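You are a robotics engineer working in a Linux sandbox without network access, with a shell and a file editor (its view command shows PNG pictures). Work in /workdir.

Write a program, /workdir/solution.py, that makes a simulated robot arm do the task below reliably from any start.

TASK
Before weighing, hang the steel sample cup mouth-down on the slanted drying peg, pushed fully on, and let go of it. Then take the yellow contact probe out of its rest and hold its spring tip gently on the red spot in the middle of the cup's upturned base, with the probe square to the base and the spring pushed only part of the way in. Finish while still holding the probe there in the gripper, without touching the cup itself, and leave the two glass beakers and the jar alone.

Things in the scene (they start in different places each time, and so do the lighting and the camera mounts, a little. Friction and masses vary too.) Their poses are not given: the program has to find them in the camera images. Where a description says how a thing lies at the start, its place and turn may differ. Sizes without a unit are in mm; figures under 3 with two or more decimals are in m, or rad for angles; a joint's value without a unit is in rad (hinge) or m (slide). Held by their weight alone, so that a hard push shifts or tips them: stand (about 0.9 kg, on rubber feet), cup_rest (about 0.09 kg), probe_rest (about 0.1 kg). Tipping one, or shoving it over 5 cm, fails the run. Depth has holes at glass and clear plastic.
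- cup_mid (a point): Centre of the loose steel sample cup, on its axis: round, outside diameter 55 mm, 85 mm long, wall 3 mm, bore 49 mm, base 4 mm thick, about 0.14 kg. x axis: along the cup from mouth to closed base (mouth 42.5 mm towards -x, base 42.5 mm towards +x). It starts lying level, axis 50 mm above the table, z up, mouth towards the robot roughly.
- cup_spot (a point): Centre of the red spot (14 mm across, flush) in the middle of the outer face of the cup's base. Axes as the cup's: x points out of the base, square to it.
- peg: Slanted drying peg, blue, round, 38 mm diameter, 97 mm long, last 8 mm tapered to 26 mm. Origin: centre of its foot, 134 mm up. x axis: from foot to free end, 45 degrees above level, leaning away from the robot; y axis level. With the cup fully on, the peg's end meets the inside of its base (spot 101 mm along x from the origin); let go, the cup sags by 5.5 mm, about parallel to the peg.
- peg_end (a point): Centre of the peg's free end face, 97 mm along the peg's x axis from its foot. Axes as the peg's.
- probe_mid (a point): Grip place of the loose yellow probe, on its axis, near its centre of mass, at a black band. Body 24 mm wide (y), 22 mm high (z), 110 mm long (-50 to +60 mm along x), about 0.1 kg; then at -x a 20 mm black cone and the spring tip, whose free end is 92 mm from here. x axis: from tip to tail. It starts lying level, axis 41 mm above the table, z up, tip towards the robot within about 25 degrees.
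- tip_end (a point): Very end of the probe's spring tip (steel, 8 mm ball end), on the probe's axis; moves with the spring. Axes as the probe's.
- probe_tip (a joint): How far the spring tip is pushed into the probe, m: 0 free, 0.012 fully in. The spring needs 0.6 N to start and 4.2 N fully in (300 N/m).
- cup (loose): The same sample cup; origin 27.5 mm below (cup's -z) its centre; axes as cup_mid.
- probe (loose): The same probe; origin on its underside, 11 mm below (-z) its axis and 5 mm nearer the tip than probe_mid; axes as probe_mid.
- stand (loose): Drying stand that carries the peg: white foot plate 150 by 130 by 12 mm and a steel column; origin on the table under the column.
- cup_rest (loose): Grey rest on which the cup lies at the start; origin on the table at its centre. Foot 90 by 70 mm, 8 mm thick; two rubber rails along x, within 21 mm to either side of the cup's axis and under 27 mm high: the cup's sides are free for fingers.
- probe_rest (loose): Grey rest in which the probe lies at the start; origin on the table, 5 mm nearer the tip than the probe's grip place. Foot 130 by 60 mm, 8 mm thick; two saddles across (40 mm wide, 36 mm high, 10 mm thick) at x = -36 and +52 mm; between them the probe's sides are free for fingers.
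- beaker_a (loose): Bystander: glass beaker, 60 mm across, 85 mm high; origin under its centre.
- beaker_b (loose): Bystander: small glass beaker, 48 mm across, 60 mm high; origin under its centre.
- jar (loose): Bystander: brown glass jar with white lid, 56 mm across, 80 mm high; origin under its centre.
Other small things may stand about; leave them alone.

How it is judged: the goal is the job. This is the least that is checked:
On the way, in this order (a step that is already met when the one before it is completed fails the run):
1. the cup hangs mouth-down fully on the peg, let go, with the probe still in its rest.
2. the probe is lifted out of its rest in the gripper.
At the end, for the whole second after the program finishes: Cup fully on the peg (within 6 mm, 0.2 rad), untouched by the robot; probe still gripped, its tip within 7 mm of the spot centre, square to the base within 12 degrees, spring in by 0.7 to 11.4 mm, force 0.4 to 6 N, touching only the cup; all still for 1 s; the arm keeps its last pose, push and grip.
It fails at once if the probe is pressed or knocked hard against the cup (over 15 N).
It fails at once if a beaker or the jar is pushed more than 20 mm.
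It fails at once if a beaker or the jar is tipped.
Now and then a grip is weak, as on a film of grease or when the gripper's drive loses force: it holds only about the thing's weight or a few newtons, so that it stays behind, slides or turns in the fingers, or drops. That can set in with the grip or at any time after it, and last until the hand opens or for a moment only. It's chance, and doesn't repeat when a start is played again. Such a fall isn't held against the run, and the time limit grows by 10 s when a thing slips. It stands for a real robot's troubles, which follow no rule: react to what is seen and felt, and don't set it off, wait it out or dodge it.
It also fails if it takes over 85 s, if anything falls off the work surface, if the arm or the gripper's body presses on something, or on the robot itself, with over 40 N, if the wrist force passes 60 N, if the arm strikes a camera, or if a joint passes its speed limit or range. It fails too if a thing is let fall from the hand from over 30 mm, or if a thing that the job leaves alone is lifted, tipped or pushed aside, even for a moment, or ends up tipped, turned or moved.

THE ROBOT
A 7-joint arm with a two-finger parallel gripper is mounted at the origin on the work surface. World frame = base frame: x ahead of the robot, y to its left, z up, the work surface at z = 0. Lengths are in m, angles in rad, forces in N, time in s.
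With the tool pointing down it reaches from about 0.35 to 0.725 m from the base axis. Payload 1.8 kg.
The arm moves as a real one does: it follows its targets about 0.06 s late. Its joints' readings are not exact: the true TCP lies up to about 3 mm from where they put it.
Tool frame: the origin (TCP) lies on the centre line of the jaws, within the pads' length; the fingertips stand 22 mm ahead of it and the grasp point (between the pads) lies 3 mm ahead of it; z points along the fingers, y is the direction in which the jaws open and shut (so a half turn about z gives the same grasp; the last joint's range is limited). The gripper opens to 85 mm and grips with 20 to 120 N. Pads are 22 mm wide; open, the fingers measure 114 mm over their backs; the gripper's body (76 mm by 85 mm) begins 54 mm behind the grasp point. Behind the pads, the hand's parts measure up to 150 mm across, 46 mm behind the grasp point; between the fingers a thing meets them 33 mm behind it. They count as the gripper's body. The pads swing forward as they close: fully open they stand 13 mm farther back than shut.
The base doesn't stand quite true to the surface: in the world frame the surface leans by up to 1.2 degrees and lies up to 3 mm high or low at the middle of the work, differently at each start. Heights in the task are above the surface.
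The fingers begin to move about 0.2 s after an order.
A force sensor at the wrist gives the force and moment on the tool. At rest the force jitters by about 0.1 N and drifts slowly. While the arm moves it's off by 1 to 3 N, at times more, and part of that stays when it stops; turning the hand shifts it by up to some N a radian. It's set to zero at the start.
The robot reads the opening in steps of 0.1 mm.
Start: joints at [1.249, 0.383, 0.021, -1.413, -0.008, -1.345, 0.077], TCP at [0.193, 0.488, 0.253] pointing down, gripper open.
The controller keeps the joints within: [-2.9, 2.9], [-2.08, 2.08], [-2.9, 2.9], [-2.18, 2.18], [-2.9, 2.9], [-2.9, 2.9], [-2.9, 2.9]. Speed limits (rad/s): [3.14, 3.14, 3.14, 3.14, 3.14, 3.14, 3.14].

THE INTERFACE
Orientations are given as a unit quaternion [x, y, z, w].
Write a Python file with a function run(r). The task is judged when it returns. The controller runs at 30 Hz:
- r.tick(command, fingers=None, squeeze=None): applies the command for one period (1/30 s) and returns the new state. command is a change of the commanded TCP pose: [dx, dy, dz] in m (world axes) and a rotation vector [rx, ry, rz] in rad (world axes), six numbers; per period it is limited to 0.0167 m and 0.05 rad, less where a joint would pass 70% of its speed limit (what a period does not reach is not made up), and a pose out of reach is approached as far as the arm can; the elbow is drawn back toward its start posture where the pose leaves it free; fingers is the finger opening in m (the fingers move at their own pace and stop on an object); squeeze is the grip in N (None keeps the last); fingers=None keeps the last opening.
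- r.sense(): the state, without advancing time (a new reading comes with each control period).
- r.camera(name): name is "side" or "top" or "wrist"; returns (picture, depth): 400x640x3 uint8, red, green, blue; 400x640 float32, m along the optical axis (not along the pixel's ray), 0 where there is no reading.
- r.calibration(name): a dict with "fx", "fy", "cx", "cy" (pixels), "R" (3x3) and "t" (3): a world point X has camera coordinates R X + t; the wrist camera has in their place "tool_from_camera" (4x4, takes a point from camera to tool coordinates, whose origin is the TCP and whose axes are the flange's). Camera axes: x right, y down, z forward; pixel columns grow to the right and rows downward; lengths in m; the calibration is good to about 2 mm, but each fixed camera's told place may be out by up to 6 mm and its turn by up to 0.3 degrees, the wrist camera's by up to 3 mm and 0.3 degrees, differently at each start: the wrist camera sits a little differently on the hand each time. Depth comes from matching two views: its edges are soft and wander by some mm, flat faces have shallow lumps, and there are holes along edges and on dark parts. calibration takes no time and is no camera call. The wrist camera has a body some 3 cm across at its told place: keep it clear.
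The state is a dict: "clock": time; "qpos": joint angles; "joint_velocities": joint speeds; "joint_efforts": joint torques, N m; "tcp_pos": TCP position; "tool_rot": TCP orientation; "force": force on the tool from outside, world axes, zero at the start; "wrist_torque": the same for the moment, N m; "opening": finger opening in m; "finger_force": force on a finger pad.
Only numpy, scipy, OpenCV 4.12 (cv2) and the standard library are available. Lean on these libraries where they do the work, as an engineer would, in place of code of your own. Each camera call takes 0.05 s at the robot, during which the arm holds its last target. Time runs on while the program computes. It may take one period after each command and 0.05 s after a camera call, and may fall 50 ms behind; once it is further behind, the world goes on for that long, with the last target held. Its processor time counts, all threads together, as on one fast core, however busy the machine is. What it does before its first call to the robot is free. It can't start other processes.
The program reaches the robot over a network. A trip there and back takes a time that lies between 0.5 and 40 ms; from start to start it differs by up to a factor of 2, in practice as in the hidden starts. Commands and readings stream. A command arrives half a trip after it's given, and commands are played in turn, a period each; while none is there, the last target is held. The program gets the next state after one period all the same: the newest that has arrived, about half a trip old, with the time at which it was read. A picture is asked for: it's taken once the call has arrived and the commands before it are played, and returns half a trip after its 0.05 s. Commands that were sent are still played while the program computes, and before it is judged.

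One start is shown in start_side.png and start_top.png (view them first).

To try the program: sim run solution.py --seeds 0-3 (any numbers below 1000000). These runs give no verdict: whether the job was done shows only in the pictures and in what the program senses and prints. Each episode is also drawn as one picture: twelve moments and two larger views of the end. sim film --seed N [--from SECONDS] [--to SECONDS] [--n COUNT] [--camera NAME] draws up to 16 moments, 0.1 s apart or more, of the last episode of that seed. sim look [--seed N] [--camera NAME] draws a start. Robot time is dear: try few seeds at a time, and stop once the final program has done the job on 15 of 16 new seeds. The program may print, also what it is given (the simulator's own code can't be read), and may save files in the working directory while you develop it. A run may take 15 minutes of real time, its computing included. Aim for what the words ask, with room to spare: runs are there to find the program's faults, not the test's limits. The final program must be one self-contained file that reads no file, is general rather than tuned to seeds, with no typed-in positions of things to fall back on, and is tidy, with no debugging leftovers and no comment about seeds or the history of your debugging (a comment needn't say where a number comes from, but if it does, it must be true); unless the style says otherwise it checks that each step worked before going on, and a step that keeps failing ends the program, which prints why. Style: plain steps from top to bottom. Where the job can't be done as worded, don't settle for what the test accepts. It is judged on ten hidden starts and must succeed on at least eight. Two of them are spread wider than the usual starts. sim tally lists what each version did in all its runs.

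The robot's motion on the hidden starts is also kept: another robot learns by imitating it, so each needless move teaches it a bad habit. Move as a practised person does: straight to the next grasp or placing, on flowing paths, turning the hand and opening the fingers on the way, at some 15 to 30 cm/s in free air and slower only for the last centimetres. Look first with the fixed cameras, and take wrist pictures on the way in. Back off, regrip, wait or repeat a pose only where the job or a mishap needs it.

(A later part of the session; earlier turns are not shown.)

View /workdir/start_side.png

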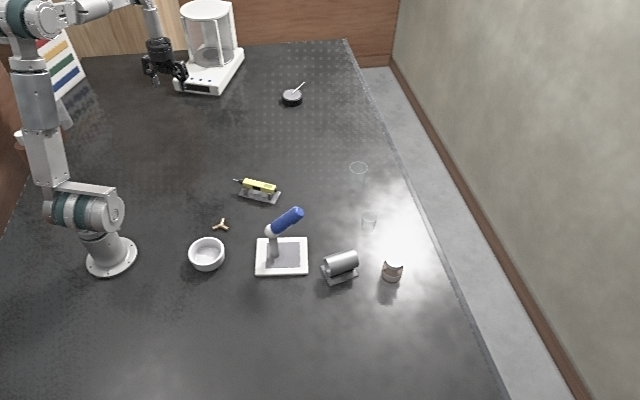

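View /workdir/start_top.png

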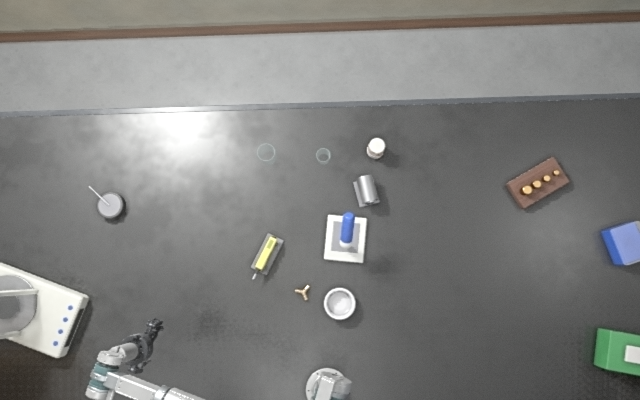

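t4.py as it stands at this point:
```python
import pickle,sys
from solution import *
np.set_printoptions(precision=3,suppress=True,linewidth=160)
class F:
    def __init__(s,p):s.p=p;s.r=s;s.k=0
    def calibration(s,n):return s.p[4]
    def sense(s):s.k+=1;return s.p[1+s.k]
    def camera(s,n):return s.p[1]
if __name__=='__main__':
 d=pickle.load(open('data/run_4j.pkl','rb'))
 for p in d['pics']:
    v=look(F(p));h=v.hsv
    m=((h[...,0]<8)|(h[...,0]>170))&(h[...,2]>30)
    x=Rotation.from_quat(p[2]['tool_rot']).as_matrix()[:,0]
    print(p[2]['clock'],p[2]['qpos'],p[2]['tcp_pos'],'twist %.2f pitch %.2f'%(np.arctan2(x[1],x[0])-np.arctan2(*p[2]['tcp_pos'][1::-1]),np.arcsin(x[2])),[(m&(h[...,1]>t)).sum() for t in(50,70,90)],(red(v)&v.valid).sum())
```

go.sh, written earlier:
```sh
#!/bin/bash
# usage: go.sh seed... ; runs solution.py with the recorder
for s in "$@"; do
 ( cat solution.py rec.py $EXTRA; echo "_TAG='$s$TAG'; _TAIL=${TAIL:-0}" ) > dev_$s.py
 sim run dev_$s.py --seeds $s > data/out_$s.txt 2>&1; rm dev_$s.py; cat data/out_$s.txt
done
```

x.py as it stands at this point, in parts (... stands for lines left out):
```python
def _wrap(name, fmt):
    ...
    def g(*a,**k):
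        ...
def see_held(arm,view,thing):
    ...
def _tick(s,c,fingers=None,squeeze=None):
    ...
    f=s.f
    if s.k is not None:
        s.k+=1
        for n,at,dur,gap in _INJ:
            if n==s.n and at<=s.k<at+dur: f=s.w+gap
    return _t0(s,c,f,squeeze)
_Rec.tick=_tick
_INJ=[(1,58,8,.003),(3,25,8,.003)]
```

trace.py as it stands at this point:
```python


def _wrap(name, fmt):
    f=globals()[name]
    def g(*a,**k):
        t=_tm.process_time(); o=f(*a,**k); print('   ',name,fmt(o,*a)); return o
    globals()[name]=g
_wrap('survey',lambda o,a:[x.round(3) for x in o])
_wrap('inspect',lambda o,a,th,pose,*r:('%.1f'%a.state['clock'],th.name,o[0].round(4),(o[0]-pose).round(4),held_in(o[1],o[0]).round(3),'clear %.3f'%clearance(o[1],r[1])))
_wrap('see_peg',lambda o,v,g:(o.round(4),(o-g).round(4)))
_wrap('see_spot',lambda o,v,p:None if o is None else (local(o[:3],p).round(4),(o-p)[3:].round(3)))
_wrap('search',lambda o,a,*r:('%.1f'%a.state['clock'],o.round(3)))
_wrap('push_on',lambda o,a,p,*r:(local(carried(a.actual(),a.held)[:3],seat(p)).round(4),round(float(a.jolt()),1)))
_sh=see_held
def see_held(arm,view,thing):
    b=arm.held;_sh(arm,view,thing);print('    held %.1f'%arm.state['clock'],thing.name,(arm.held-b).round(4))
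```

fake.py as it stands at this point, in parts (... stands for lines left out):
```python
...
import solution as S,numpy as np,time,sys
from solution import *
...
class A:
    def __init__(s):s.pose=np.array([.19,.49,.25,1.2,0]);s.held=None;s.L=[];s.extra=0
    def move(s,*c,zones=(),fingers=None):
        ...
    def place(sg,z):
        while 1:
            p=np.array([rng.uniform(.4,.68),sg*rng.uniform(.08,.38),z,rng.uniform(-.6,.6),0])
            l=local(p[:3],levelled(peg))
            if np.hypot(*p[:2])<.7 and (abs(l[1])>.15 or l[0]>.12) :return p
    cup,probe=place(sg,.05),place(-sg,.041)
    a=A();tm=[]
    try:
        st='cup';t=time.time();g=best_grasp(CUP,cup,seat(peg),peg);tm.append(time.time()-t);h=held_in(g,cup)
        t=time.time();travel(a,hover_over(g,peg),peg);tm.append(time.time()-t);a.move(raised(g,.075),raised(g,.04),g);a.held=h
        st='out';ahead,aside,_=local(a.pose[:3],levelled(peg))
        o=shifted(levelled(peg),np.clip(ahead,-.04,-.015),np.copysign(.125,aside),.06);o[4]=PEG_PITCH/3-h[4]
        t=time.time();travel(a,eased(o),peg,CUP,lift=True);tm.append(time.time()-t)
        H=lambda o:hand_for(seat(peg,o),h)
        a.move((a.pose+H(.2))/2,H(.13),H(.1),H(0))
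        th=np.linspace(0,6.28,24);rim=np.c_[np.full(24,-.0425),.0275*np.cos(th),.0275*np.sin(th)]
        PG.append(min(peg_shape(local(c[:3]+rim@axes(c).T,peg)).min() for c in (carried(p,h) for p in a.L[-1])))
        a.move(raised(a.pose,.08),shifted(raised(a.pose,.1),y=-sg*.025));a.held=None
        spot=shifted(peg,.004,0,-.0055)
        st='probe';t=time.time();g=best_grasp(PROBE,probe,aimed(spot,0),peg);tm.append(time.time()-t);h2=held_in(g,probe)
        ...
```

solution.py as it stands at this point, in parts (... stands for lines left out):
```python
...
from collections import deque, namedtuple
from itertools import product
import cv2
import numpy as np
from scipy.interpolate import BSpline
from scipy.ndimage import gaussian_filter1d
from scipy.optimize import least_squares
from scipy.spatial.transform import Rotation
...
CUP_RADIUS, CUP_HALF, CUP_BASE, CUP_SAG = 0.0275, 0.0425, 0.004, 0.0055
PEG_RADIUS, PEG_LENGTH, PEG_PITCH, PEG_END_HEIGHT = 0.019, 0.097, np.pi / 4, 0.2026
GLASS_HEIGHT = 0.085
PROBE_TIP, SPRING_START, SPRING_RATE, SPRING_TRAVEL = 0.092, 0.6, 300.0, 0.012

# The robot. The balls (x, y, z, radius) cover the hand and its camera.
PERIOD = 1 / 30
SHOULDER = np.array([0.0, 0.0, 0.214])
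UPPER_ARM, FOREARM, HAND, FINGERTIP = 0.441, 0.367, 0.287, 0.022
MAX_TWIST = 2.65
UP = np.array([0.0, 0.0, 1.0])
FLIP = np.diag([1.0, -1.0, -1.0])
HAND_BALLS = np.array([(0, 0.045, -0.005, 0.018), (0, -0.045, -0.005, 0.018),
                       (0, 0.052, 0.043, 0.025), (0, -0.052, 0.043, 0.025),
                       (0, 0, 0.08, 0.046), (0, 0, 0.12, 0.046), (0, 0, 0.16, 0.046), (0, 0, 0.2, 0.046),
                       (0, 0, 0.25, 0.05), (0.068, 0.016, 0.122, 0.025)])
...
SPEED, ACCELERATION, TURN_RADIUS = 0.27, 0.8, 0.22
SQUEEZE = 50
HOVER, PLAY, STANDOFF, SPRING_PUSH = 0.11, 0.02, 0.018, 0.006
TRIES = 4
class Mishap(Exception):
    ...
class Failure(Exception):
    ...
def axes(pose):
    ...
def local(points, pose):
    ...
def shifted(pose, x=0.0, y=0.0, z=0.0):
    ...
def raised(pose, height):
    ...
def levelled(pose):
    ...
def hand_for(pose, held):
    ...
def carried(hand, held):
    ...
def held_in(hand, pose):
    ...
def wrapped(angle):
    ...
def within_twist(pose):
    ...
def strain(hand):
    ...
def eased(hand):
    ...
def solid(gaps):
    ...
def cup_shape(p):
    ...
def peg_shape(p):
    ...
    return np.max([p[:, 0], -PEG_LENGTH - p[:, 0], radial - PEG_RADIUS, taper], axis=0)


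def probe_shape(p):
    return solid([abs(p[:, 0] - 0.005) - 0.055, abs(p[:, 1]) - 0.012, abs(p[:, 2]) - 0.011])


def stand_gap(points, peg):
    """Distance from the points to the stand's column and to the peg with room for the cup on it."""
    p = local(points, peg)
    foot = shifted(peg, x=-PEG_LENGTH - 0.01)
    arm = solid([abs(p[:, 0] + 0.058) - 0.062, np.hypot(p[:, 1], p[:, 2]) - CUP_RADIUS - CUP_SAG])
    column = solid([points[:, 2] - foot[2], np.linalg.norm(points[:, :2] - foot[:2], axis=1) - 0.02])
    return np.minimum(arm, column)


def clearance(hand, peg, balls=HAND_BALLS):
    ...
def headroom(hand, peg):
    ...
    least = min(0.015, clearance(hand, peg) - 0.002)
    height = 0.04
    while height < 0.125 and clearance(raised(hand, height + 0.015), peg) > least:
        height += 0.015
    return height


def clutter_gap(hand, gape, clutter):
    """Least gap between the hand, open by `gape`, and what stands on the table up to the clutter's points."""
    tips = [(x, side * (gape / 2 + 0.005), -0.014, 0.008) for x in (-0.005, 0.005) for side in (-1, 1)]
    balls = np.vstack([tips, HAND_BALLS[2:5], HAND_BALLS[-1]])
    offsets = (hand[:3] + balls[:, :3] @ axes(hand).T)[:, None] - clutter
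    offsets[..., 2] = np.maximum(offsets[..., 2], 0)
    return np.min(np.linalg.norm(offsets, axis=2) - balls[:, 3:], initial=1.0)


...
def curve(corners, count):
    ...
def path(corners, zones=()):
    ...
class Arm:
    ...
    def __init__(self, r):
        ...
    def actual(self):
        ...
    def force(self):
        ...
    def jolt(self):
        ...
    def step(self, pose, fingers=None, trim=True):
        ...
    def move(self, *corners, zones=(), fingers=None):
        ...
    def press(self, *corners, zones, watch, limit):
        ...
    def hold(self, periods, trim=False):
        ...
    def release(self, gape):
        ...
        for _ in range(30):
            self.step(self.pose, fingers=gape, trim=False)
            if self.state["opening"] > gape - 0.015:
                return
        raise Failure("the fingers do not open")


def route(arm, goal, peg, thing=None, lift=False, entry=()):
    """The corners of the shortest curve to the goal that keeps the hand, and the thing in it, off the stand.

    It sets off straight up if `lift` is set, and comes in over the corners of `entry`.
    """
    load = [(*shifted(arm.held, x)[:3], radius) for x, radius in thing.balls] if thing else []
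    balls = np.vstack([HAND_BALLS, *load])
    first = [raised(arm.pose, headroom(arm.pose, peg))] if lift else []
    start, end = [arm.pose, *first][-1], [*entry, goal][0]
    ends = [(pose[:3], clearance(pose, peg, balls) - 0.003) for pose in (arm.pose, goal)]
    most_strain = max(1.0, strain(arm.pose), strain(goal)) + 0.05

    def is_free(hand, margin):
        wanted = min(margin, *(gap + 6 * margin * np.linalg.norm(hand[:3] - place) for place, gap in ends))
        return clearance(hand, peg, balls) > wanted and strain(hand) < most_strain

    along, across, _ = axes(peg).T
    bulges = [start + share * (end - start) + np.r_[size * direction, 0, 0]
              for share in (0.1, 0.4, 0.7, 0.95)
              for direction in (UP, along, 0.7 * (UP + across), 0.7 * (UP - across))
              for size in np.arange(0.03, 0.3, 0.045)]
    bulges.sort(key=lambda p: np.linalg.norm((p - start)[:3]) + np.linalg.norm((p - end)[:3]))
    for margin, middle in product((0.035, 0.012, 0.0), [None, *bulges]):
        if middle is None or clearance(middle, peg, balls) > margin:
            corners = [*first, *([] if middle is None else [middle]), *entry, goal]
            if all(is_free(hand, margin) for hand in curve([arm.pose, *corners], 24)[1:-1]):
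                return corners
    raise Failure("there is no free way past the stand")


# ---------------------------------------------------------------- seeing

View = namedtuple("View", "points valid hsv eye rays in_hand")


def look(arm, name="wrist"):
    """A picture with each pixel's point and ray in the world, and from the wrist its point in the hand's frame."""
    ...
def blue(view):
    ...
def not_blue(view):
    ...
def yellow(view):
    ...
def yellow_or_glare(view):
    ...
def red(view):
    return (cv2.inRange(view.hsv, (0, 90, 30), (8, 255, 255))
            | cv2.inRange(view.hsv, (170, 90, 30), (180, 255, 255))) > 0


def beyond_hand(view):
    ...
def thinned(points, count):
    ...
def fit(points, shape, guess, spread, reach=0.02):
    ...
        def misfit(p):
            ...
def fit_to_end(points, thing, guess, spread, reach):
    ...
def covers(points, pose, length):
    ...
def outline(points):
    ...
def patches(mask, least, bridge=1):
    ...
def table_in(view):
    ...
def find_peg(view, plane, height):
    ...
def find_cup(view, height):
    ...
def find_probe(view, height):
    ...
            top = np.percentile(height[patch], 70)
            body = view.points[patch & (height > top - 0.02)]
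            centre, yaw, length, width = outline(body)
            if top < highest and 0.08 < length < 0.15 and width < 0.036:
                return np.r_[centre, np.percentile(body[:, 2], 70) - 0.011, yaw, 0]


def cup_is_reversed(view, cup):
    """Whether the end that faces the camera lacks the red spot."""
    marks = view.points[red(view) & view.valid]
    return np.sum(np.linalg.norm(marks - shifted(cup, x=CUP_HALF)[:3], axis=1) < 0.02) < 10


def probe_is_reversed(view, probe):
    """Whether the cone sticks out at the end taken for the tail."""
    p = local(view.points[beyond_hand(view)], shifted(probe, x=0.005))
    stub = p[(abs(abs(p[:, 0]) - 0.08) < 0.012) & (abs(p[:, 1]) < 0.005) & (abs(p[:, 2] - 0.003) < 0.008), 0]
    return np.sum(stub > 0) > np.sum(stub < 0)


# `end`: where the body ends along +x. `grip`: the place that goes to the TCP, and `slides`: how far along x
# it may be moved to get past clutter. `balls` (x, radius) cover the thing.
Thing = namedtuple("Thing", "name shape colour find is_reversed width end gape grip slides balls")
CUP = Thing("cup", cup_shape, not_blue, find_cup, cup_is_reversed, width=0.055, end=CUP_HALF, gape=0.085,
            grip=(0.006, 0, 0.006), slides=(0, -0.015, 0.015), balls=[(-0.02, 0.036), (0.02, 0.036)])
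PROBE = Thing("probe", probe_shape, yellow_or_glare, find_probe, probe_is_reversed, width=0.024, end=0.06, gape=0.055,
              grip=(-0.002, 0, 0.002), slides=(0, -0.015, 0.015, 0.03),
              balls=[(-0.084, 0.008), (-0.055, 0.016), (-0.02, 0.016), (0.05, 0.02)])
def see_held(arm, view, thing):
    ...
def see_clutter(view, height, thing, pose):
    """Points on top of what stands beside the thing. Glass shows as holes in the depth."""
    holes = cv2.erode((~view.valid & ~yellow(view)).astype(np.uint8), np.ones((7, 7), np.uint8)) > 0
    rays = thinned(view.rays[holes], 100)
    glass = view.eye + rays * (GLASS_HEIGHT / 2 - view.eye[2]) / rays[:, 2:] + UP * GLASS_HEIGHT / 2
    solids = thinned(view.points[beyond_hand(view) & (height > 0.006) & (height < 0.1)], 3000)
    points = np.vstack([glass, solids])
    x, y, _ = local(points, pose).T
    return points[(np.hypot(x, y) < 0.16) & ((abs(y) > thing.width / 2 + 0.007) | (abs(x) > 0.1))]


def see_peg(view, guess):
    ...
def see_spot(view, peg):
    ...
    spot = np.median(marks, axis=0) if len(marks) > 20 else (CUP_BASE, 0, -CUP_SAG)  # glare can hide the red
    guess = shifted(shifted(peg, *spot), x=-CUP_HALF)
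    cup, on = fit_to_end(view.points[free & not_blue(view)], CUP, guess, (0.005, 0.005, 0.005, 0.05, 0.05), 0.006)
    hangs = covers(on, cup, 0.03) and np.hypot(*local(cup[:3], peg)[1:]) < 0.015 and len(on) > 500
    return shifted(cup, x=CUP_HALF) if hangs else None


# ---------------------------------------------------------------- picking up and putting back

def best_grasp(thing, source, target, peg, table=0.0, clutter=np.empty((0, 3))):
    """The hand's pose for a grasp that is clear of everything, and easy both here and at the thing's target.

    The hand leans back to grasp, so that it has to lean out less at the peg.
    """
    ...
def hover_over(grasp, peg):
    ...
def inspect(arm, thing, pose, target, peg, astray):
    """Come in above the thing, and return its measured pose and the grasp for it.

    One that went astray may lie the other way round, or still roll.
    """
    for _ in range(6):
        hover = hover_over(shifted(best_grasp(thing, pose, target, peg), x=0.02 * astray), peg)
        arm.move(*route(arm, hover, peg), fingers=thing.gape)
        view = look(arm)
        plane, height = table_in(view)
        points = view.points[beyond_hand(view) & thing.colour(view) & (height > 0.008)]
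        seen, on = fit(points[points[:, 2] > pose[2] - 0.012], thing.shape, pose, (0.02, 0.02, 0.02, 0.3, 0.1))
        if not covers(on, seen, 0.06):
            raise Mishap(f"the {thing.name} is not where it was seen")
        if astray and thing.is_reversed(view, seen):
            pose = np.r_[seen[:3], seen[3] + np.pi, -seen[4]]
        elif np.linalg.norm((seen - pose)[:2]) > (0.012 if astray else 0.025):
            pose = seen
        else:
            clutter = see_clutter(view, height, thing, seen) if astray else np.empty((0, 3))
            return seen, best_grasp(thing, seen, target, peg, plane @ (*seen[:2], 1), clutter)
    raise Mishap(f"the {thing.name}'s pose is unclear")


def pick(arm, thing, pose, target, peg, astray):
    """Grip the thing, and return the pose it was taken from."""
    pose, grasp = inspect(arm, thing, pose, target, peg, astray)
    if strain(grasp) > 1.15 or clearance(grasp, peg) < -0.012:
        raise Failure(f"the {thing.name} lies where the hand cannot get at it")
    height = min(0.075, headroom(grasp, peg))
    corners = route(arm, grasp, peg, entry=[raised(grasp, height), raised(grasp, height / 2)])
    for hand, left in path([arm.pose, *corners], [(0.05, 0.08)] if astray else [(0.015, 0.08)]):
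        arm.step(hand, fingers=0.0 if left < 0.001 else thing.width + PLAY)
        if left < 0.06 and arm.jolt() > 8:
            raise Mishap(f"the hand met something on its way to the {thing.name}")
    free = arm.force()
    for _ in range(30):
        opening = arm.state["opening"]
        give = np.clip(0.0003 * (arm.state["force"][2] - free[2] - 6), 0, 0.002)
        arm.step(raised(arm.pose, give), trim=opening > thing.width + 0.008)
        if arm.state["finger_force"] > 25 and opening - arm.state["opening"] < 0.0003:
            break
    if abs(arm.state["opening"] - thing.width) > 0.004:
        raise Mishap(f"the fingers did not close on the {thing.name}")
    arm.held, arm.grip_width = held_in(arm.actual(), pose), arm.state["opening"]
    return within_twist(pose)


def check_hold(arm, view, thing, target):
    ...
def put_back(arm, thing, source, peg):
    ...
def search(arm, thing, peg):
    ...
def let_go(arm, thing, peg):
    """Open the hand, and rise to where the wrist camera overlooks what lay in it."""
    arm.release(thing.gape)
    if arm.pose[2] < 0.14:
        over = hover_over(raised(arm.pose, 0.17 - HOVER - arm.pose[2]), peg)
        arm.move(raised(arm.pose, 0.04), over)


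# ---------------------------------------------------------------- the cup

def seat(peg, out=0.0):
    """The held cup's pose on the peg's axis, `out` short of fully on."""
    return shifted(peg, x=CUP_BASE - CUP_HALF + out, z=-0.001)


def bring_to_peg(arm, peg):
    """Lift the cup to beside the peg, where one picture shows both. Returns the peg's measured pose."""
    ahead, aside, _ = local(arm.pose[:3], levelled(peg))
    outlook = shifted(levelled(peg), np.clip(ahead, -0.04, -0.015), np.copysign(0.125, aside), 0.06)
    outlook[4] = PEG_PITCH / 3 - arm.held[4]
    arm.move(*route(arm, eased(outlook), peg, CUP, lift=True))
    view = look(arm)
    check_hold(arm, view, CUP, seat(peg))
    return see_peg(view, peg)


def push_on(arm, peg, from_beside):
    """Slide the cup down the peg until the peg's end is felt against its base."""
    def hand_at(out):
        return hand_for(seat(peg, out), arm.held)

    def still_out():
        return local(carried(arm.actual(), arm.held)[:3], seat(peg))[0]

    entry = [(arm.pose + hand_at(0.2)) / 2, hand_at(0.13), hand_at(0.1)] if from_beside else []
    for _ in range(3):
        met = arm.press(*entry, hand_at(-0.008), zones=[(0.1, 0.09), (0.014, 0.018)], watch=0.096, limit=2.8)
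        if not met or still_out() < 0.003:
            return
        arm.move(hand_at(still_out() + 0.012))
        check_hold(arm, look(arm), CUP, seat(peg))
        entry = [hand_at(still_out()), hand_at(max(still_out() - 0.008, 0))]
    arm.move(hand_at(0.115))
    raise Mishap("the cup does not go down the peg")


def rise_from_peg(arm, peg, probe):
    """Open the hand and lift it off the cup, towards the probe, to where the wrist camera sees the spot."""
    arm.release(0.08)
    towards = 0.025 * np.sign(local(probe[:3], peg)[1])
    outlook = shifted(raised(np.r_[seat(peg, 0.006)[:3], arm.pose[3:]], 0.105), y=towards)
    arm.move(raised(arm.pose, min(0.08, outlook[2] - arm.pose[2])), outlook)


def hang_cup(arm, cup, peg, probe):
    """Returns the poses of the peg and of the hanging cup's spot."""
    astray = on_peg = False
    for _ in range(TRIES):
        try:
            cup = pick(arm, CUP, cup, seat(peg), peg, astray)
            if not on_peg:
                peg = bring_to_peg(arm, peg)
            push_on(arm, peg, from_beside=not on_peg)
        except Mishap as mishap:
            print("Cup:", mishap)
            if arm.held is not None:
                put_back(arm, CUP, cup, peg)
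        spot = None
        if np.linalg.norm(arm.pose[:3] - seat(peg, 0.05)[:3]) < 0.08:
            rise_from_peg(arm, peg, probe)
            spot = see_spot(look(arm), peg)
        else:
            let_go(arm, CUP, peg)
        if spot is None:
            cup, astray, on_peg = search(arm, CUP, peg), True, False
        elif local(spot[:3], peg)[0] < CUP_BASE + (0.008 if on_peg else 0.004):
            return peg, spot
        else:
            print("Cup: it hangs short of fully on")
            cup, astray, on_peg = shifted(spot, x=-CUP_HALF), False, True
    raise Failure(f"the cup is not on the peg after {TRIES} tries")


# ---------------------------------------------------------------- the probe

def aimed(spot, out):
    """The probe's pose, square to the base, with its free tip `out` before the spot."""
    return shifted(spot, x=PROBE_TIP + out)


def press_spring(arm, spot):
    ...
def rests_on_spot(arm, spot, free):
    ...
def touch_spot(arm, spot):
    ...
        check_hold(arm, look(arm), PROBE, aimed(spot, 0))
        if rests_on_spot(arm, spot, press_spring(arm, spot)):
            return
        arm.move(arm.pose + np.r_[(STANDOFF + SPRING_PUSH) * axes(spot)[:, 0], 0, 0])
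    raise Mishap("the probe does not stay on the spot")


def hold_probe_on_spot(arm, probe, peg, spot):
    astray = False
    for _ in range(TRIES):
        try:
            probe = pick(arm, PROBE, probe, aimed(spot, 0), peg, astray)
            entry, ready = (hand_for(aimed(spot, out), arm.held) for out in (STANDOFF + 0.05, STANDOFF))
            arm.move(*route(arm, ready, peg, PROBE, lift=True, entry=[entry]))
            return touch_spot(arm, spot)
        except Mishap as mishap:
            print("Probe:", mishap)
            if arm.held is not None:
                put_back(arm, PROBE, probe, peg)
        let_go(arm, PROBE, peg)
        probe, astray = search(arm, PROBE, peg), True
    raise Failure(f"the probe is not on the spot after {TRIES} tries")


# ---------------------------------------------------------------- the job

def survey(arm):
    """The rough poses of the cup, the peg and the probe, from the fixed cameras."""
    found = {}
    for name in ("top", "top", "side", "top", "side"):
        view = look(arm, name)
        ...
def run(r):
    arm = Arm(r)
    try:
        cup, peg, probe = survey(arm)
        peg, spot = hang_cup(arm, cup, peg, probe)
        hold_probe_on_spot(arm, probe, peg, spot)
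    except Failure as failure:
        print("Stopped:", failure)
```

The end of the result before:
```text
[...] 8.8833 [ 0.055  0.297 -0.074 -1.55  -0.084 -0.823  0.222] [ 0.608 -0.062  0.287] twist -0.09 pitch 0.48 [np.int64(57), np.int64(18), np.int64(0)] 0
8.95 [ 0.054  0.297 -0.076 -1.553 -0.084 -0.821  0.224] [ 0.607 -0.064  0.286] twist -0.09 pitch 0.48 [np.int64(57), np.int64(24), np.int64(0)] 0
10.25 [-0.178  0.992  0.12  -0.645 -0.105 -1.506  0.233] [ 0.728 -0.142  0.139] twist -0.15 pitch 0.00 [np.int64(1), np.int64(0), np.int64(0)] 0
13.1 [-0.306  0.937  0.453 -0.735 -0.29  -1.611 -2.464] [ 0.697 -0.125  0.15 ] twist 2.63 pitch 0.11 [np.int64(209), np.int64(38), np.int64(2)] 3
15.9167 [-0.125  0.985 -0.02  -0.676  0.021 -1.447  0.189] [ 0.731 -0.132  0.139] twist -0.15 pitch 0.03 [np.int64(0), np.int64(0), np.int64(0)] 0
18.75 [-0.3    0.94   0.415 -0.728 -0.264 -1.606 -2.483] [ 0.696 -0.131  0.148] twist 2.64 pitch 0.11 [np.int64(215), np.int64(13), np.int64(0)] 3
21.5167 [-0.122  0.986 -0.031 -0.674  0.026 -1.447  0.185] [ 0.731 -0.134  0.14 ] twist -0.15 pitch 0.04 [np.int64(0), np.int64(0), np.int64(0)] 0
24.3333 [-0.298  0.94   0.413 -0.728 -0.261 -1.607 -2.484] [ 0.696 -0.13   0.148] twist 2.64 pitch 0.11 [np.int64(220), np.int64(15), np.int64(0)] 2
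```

```bash
cd /workdir; cat > ed.py <<'E'
s=open('solution.py').read()
def rep(a,b):
    global s
    assert s.count(a)==1,a
    s=s.replace(a,b)
def between(a,b,new):
    global s
    i=s.index(a);j=s.index(b,i);s=s[:i]+new+s[j:]
def save():open('solution.py','w').write(s)
E
python3 - <<'E'
exec(open('ed.py').read())
rep("MAX_TWIST = 2.65","MAX_TWIST = 2.9")
rep("(0, 90, 30)","(0, 50, 30)");rep("(170, 90, 30)","(170, 50, 30)")
between("def cup_is_reversed","def probe_is_reversed",'''def cup_is_reversed(view, cup):
    """Whether the end that faces the camera is the other one than thought: only the base has the red spot."""
    facing = np.sign(local(view.eye, cup)[0])
    rays = view.rays[red(view)]
    misses = np.cross(shifted(cup, x=facing * CUP_HALF)[:3] - view.eye, rays)
    is_base = np.sum(np.linalg.norm(misses, axis=1) < 0.009 * np.linalg.norm(rays, axis=1)) >= 5
    return is_base != (facing > 0)


''')
rep('''    for _ in range(6):
        hover = hover_over(shifted(best_grasp(thing, pose, target, peg), x=0.02 * astray), peg)
''','''    may_be_reversed = astray
    for _ in range(4):
        hover = hover_over(shifted(best_grasp(thing, pose, target, peg), x=0.03 * may_be_reversed), peg)
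''')
rep('''        if astray and thing.is_reversed(view, seen):
            pose = np.r_[seen[:3], seen[3] + np.pi, -seen[4]]
''','''        if may_be_reversed and thing.is_reversed(view, seen):
            pose, may_be_reversed = np.r_[seen[:3], seen[3] + np.pi, -seen[4]], False
''')
save()
E
inj(){ (cat trace.py inj.py; echo "_INJ=$2") > x.py; TAG=i EXTRA=x.py ./go.sh $1; }
inj 4 "[(1,58,8,.003),(3,25,8,.003)]"; python3 show.py 4i
```

View /workdir/pics/a.png

View /workdir/pics/b.png

```text
seed 4: ran (14.72 s, 0.13 s of it while the program computed)
  peaks (forces smoothed over 0.04 s; joint_speed as a share of its limit): {'wrist_N': 4.21, 'joint_speed': 0.41}
  printed:
        survey [array([ 0.547, -0.308,  0.047, -0.217,  0.   ]), array([ 0.61 , -0.09 ,  0.198, -0.166,  0.785]), array([ 0.6  ,  0.16 ,  0.032, -0.164,  0.   ])]
        inspect ('3.8', 'cup', array([ 0.556 , -0.31  ,  0.0506, -0.1989, -0.0094]), array([ 0.0094, -0.0017,  0.0036,  0.0182, -0.0094]), array([-0.004,  0.   , -0.008,  0.   ,  0.3  ]), 'clear 0.131')
        held 6.3 cup [-0.     -0.0005 -0.0001 -0.0002 -0.0037]
        see_peg (array([ 0.6233, -0.0921,  0.2033, -0.1956,  0.7759]), array([ 0.0128, -0.0019,  0.0052, -0.0291, -0.0095]))
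    Cup: it slipped out of the fingers
        see_spot None
        search ('8.9', array([ 0.705, -0.13 ,  0.028, -0.337,  0.   ]))
        inspect ('13.3', 'cup', array([ 0.7065, -0.1321,  0.0267,  2.8051,  0.0133]), array([ 0.0019, -0.0019, -0.001 ,  3.142 ,  0.0133]), array([ 0.011,  0.   , -0.003,  0.   ,  0.35 ]), 'clear -0.024')
    Stopped: the cup lies where the hand cannot get at it
    end clock 13.4083
seed 4 drawn, picture: /workdir/pics/film_17_4.png
1 run
```

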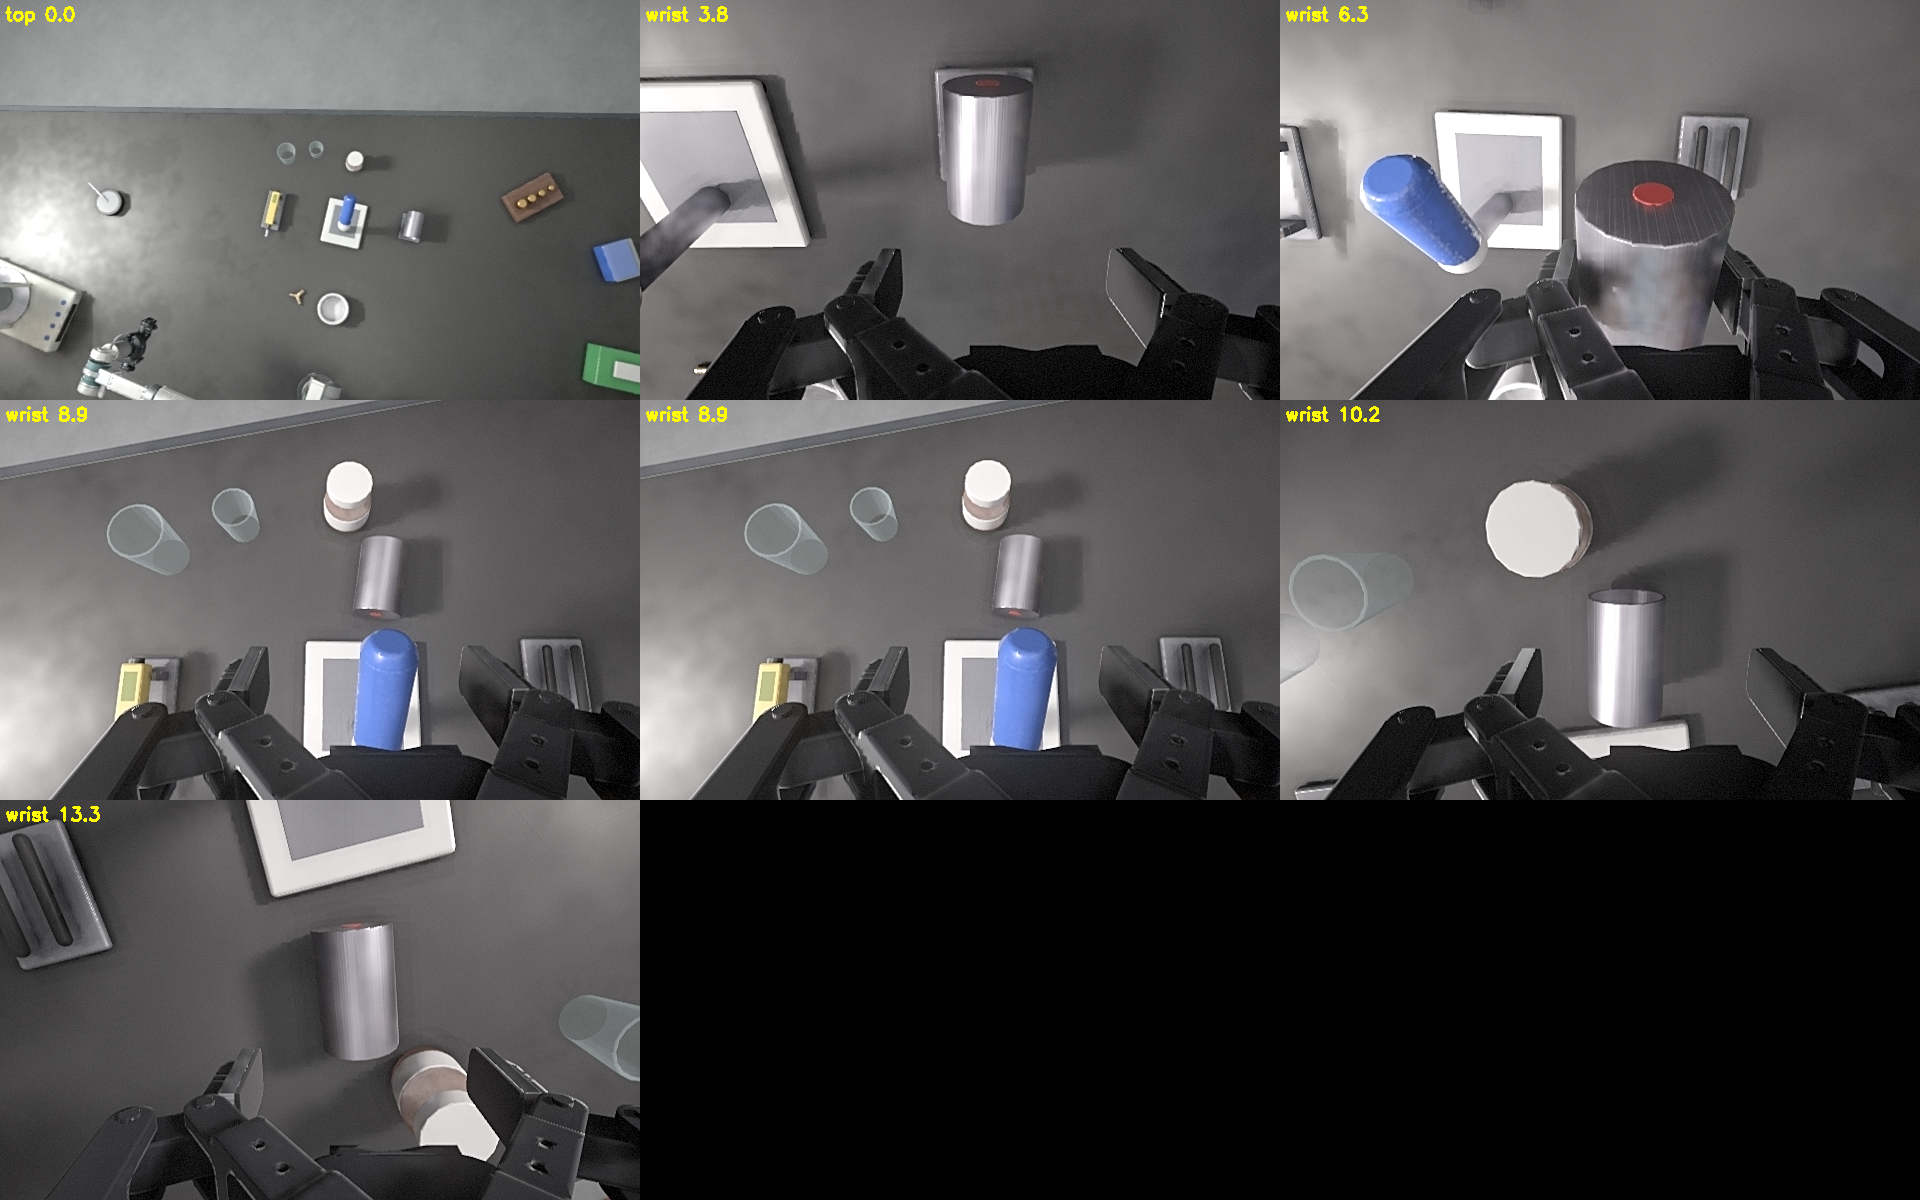

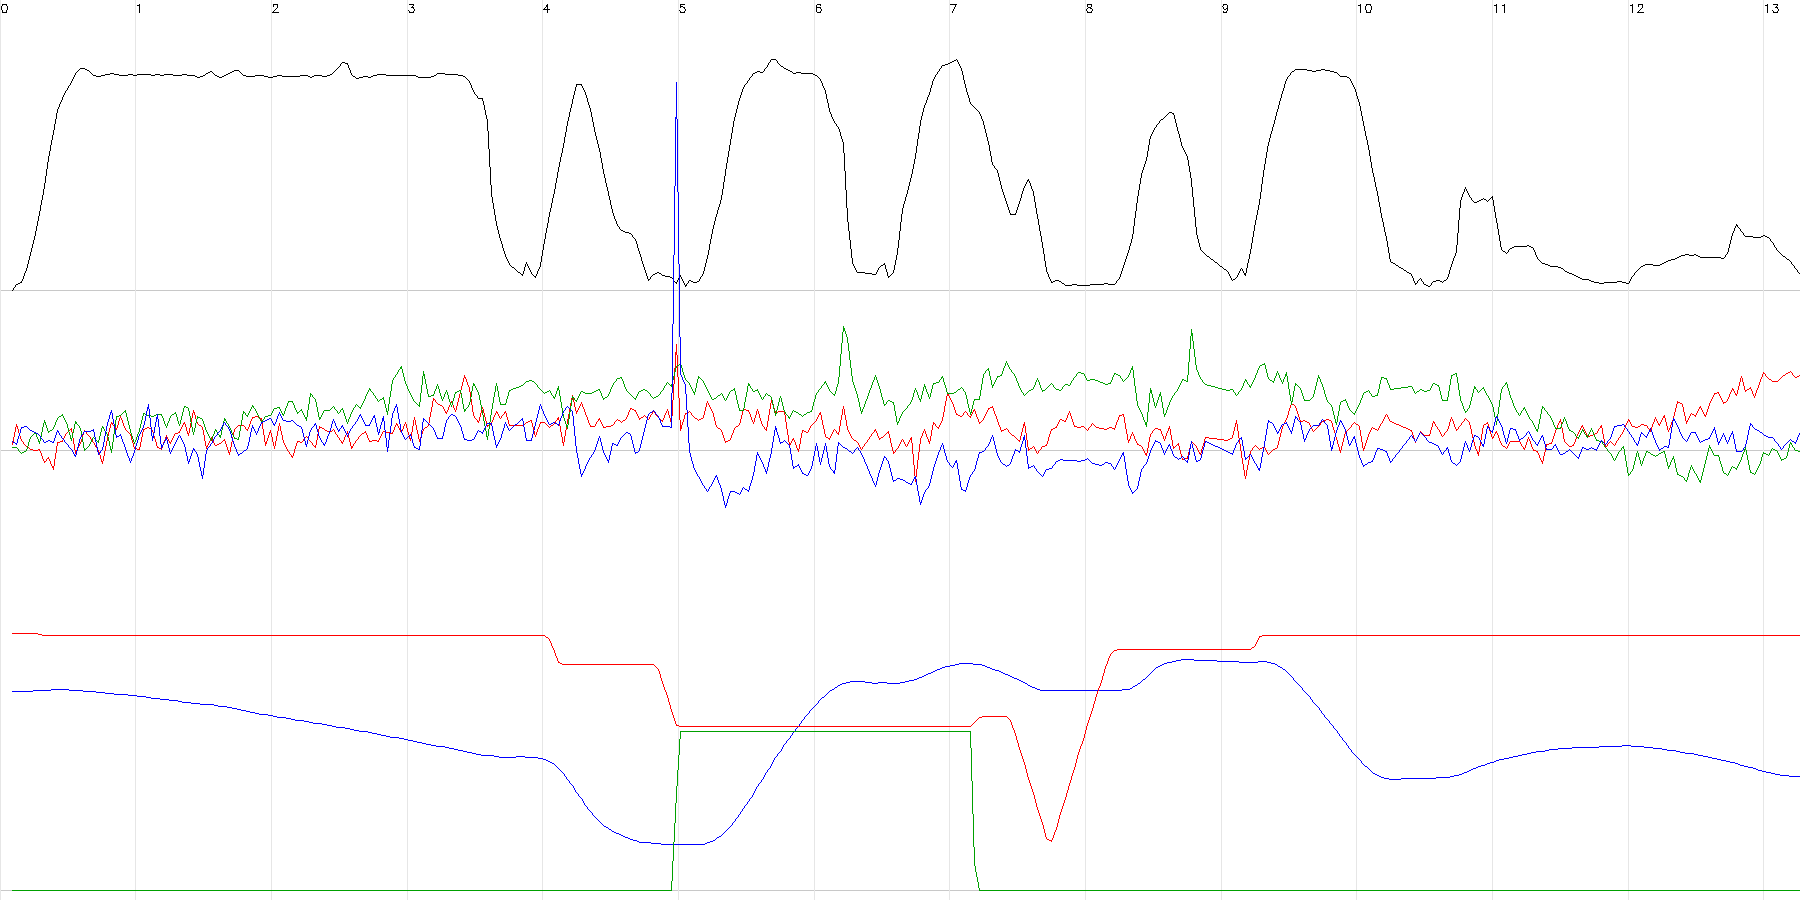

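```bash
cd /workdir; cat > t5.py <<'E'
from t4 import *
d=pickle.load(open('data/run_4i.pkl','rb'))
v=look(F(d['pics'][-1]));pl,h=table_in(v)
cup=np.array([ 0.7065, -0.1321,  0.0267,  2.8051,  0.0133]);peg=np.array([ 0.6233, -0.0921,  0.2033, -0.1956,  0.7759])
c=see_clutter(v,h,CUP,cup);L=local(c,cup);print(len(c))
im=np.full((700,700,3),255,np.uint8)
for p,z in zip(L,c[:,2]):cv2.circle(im,(int(350-p[1]*2000),int(350-p[0]*2000)),3,tuple(int(x) for x in cv2.applyColorMap(np.uint8([[z/.09*250]]),cv2.COLORMAP_TURBO)[0,0]),-1)
cv2.rectangle(im,(295,265),(405,435),(0,0,0));cv2.imwrite('pics/a.png',im)
for lean in np.linspace(-.15,.55,8):
  for sl in CUP.slides:
    hand=shifted(shifted(within_twist(cup),x=sl),*CUP.grip)-(0,0,0,0,lean)
    print('%.2f %.3f'%(lean,sl),np.round([clearance(hand,peg),clearance(raised(hand,.03),peg),clutter_gap(hand,.075,c),strain(raised(hand,.04))],3))
E
python3 t5.py
```

View /workdir/pics/a.png

```text
1143
-0.15 0.000 [ 0.    -0.009 -0.004  0.795]
-0.15 -0.015 [ 0.011  0.005 -0.015  0.954]
-0.15 0.015 [-0.011 -0.021  0.009  0.636]
-0.05 0.000 [-0.006 -0.023 -0.001  0.499]
-0.05 -0.015 [ 0.005 -0.009 -0.011  0.658]
-0.05 0.015 [-0.016 -0.033  0.013  0.341]
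0.05 0.000 [-0.01  -0.028  0.003  0.197]
0.05 -0.015 [ 0.001 -0.018 -0.008  0.355]
0.05 0.015 [-0.021 -0.037  0.017  0.039]
0.15 0.000 [-0.013 -0.031  0.007  0.   ]
0.15 -0.015 [-0.002 -0.021 -0.006  0.047]
0.15 0.015 [-0.024 -0.041  0.021  0.   ]
0.25 0.000 [-0.023 -0.034  0.011  0.   ]
0.25 -0.015 [-0.008 -0.023 -0.003  0.   ]
0.25 0.015 [-0.037 -0.043  0.025  0.   ]
0.35 0.000 [-0.039 -0.035  0.014  0.   ]
0.35 -0.015 [-0.024 -0.024  0.001  0.   ]
0.35 0.015 [-0.051 -0.045  0.029  0.024]
0.45 0.000 [-0.048 -0.034  0.017  0.289]
0.45 -0.015 [-0.037 -0.024  0.004  0.24 ]
0.45 0.015 [-0.059 -0.045  0.028  0.335]
0.55 0.000 [-0.06  -0.049  0.016  0.589]
0.55 -0.015 [-0.05  -0.039  0.006  0.547]
0.55 0.015 [-0.063 -0.06   0.027  0.629]
```

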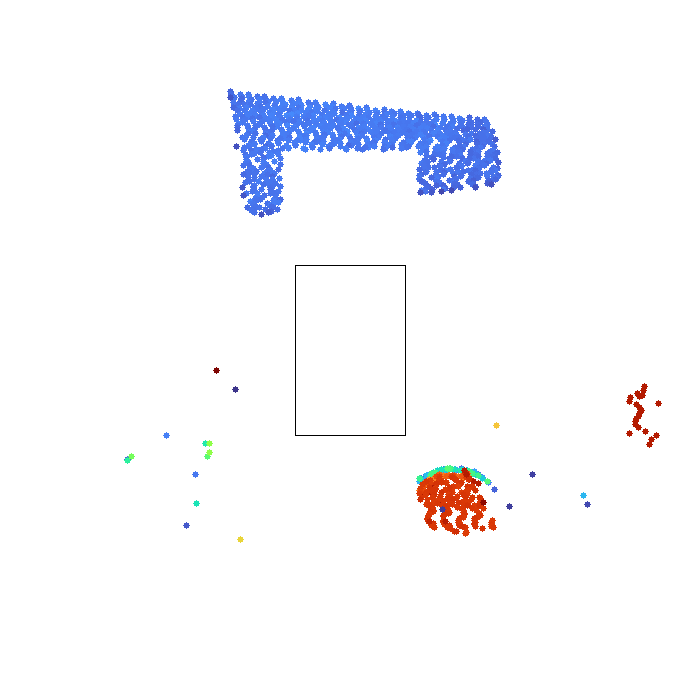

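```bash
cd /workdir; python3 - <<'E'
import re
exec(open('ed.py').read())
between("def stand_gap","def clutter_gap",'''class Stand:
    """The peg's pose, and the room that the stand takes up, with or without the cup."""

    def __init__(self, peg):
        self.peg = peg
        self.radius = PEG_RADIUS + 0.003

    def clearance(self, hand, balls=HAND_BALLS):
        """Least gap between the balls, carried by the hand, and the column or the peg."""
        points = hand[:3] + balls[:, :3] @ axes(hand).T
        p = local(points, self.peg)
        foot = shifted(self.peg, x=-PEG_LENGTH - 0.01)
        peg = solid([abs(p[:, 0] + 0.058) - 0.062, np.hypot(p[:, 1], p[:, 2]) - self.radius])
        column = solid([points[:, 2] - foot[2], np.linalg.norm(points[:, :2] - foot[:2], axis=1) - 0.02])
        return np.min(np.minimum(peg, column) - balls[:, 3])

    def headroom(self, hand):
        """How far the hand can rise straight up without coming close."""
        least = min(0.015, self.clearance(hand) - 0.002)
        height = 0.04
        while height < 0.125 and self.clearance(raised(hand, height + 0.015)) > least:
            height += 0.015
        return height


''')
i=s.index("def route(");head,t=s[:i],s[i:]
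t=re.sub(r"clearance\((raised\(hand, 0.03\)|\w+), peg",r"stand.clearance(\1",t)
t=re.sub(r"headroom\(([\w.]+), peg\)",r"stand.headroom(\1)",t)
for f in "route best_grasp hover_over inspect pick put_back search let_go".split():
    pass
a=t.index("# ---------------------------------------------------------------- seeing");b=t.index("# ---------------------------------------------------------------- picking up");c=t.index("# ---------------------------------------------------------------- the cup")
r1=re.sub(r"\bpeg\b","stand",t[:a]).replace("axes(stand)","axes(stand.peg)")
r2=re.sub(r"\bpeg\b(?![.]\n)","stand",t[b:c]).replace("shifted(stand,","shifted(stand.peg,")
s=head+r1+t[a:b]+r2+t[c:]
between("def bring_to_peg","def push_on",'''def bring_to_peg(arm, stand):
    """Lift the cup to beside the peg, where one picture shows both, and measure them."""
    ahead, aside, _ = local(arm.pose[:3], levelled(stand.peg))
    outlook = shifted(levelled(stand.peg), np.clip(ahead, -0.04, -0.015), np.copysign(0.125, aside), 0.06)
    outlook[4] = PEG_PITCH / 3 - arm.held[4]
    arm.move(*route(arm, eased(outlook), stand, CUP, lift=True))
    view = look(arm)
    check_hold(arm, view, CUP, seat(stand.peg))
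    stand.peg = see_peg(view, stand.peg)


''')
between("def hang_cup","# ---------------------------------------------------------------- the probe",'''def hang_cup(arm, cup, stand, probe):
    """Returns the pose of the hanging cup's spot."""
    astray = on_peg = False
    for _ in range(TRIES):
        try:
            cup = pick(arm, CUP, cup, seat(stand.peg), stand, astray)
            if not on_peg:
                bring_to_peg(arm, stand)
            push_on(arm, stand.peg, from_beside=not on_peg)
        except Mishap as mishap:
            print("Cup:", mishap)
            if arm.held is not None:
                put_back(arm, CUP, cup, stand)
        spot = None
        if np.linalg.norm(arm.pose[:3] - seat(stand.peg, 0.05)[:3]) < 0.08:
            rise_from_peg(arm, stand.peg, probe)
            spot = see_spot(look(arm), stand.peg)
        else:
            let_go(arm, CUP, stand)
        if spot is None:
            cup, astray, on_peg = search(arm, CUP, stand), True, False
        elif local(spot[:3], stand.peg)[0] < CUP_BASE + (0.008 if on_peg else 0.004):
            stand.radius = CUP_RADIUS + CUP_SAG
            return spot
        else:
            print("Cup: it hangs short of fully on")
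            cup, astray, on_peg = shifted(spot, x=-CUP_HALF), False, True
    raise Failure(f"the cup is not on the peg after {TRIES} tries")


''')
i=s.index("def hold_probe_on_spot");j=s.index("# ---------------------------------------------------------------- the job")
s=s[:i]+re.sub(r"\bpeg\b","stand",s[i:j])+s[j:]
rep('''        peg, spot = hang_cup(arm, cup, peg, probe)
        hold_probe_on_spot(arm, probe, peg, spot)''','''        stand = Stand(peg)
        spot = hang_cup(arm, cup, stand, probe)
        hold_probe_on_spot(arm, probe, stand, spot)''')
rep('''    solids = thinned(view.points[beyond_hand(view) & (height > 0.006) & (height < 0.1)], 3000)
''','''    hand = cv2.dilate((view.valid & ~beyond_hand(view)).astype(np.uint8), np.ones((13, 13), np.uint8)) > 0
    solids = thinned(view.points[~hand & (height > 0.006) & (height < 0.1)], 3000)
''')
rep('''(arm.state["force"][2] - free[2] - 6)''','''(min(arm.forces[-1][2], arm.forces[-2][2]) - free[2] - 6)''')
save()
t=open('trace.py').read().replace("clearance(o[1],r[1])","r[1].clearance(o[1])");open('trace.py','w').write(t)
f=open('fake.py').read()
f=re.sub(r"(seat\(peg\)|aimed\(spot,0\)|\(g|\(g,peg\)|eased\(o\)|h2\)),peg",r"\1,S_",f).replace("hover_over(g,S_),peg","hover_over(g,S_),S_").replace("a=A();","a=A();S_=Stand(peg);").replace("st='probe';","st='probe';S_.radius=.033;")
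open('fake.py','w').write(f)
E
export OMP_NUM_THREADS=1; python3 fake.py;  grep -n "stand\b" solution.py | sed -n 1,200p | grep -n '"""\|#' 
inj(){ (cat trace.py inj.py; echo "_INJ=$2") > x.py; TAG=i EXTRA=x.py ./go.sh $1; }
inj 4 "[(1,58,8,.003),(3,25,8,.003)]"; python3 show.py 4i
```

View /workdir/pics/b.png

```text
strain [0.75 1.02 0.92 1.11 1.11 0.22 0.   0.  ] [ 0.49  0.    0.2  -0.11  0.79] [0.6  0.35 0.05 0.37 0.  ] [ 0.44 -0.35  0.04 -0.11  0.  ] 0.25 0.25
[[0.005 0.007 0.005 0.007 0.012 0.006]
 [0.006 0.079 0.005 0.007 0.014 0.018]
 [0.008 0.13  0.007 0.009 0.015 0.036]]
[[0.13 0.09 0.27 0.38 0.33 0.05 0.   0.2 ]
 [0.75 0.78 0.74 0.75 0.65 0.57 0.57 0.73]
 [0.8  1.02 0.92 1.11 1.11 0.67 0.67 1.03]]
[[0.25 0.17 0.26 0.29 0.28 0.29 0.15 0.3 ]
 [0.28 0.17 0.26 0.29 0.28 0.29 0.15 0.31]
 [0.32 0.17 0.26 0.29 0.28 0.29 0.15 0.35]] 0.007502360608218031
1:140:    """The peg's pose, and the room that the stand takes up, with or without the cup."""
3:286:    """The corners of the shortest curve to the goal that keeps the hand, and the thing in it, off the stand.
13:558:    """A place above the grasp to look from, moved off the stand if need be."""
seed 4: ran (11.99 s, 0.14 s of it while the program computed)
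  peaks (forces smoothed over 0.04 s; joint_speed as a share of its limit): {'wrist_N': 4.93, 'joint_speed': 0.39}
  printed:
        survey [array([ 0.547, -0.308,  0.047, -0.217,  0.   ]), array([ 0.61 , -0.09 ,  0.198, -0.166,  0.785]), array([ 0.6  ,  0.16 ,  0.032, -0.164,  0.   ])]
        inspect ('3.8', 'cup', array([ 0.5561, -0.31  ,  0.0506, -0.1985, -0.0101]), array([ 0.0094, -0.0017,  0.0037,  0.0186, -0.0101]), array([-0.004,  0.   , -0.008,  0.   ,  0.3  ]), 'clear 0.142')
        held 6.3 cup [ 0.     -0.0006 -0.0003 -0.0002  0.0005]
        see_peg (array([ 0.6233, -0.0921,  0.2033, -0.1918,  0.7767]), array([ 0.0128, -0.0018,  0.0052, -0.0253, -0.0087]))
    Cup: it slipped out of the fingers
        see_spot None
        search ('8.9', array([ 0.691, -0.153,  0.028, -1.246,  0.   ]))
    Stopped: there is no free way past the stand
    end clock 10.6833
seed 4 drawn, picture: /workdir/pics/film_18_4.png
1 run
```

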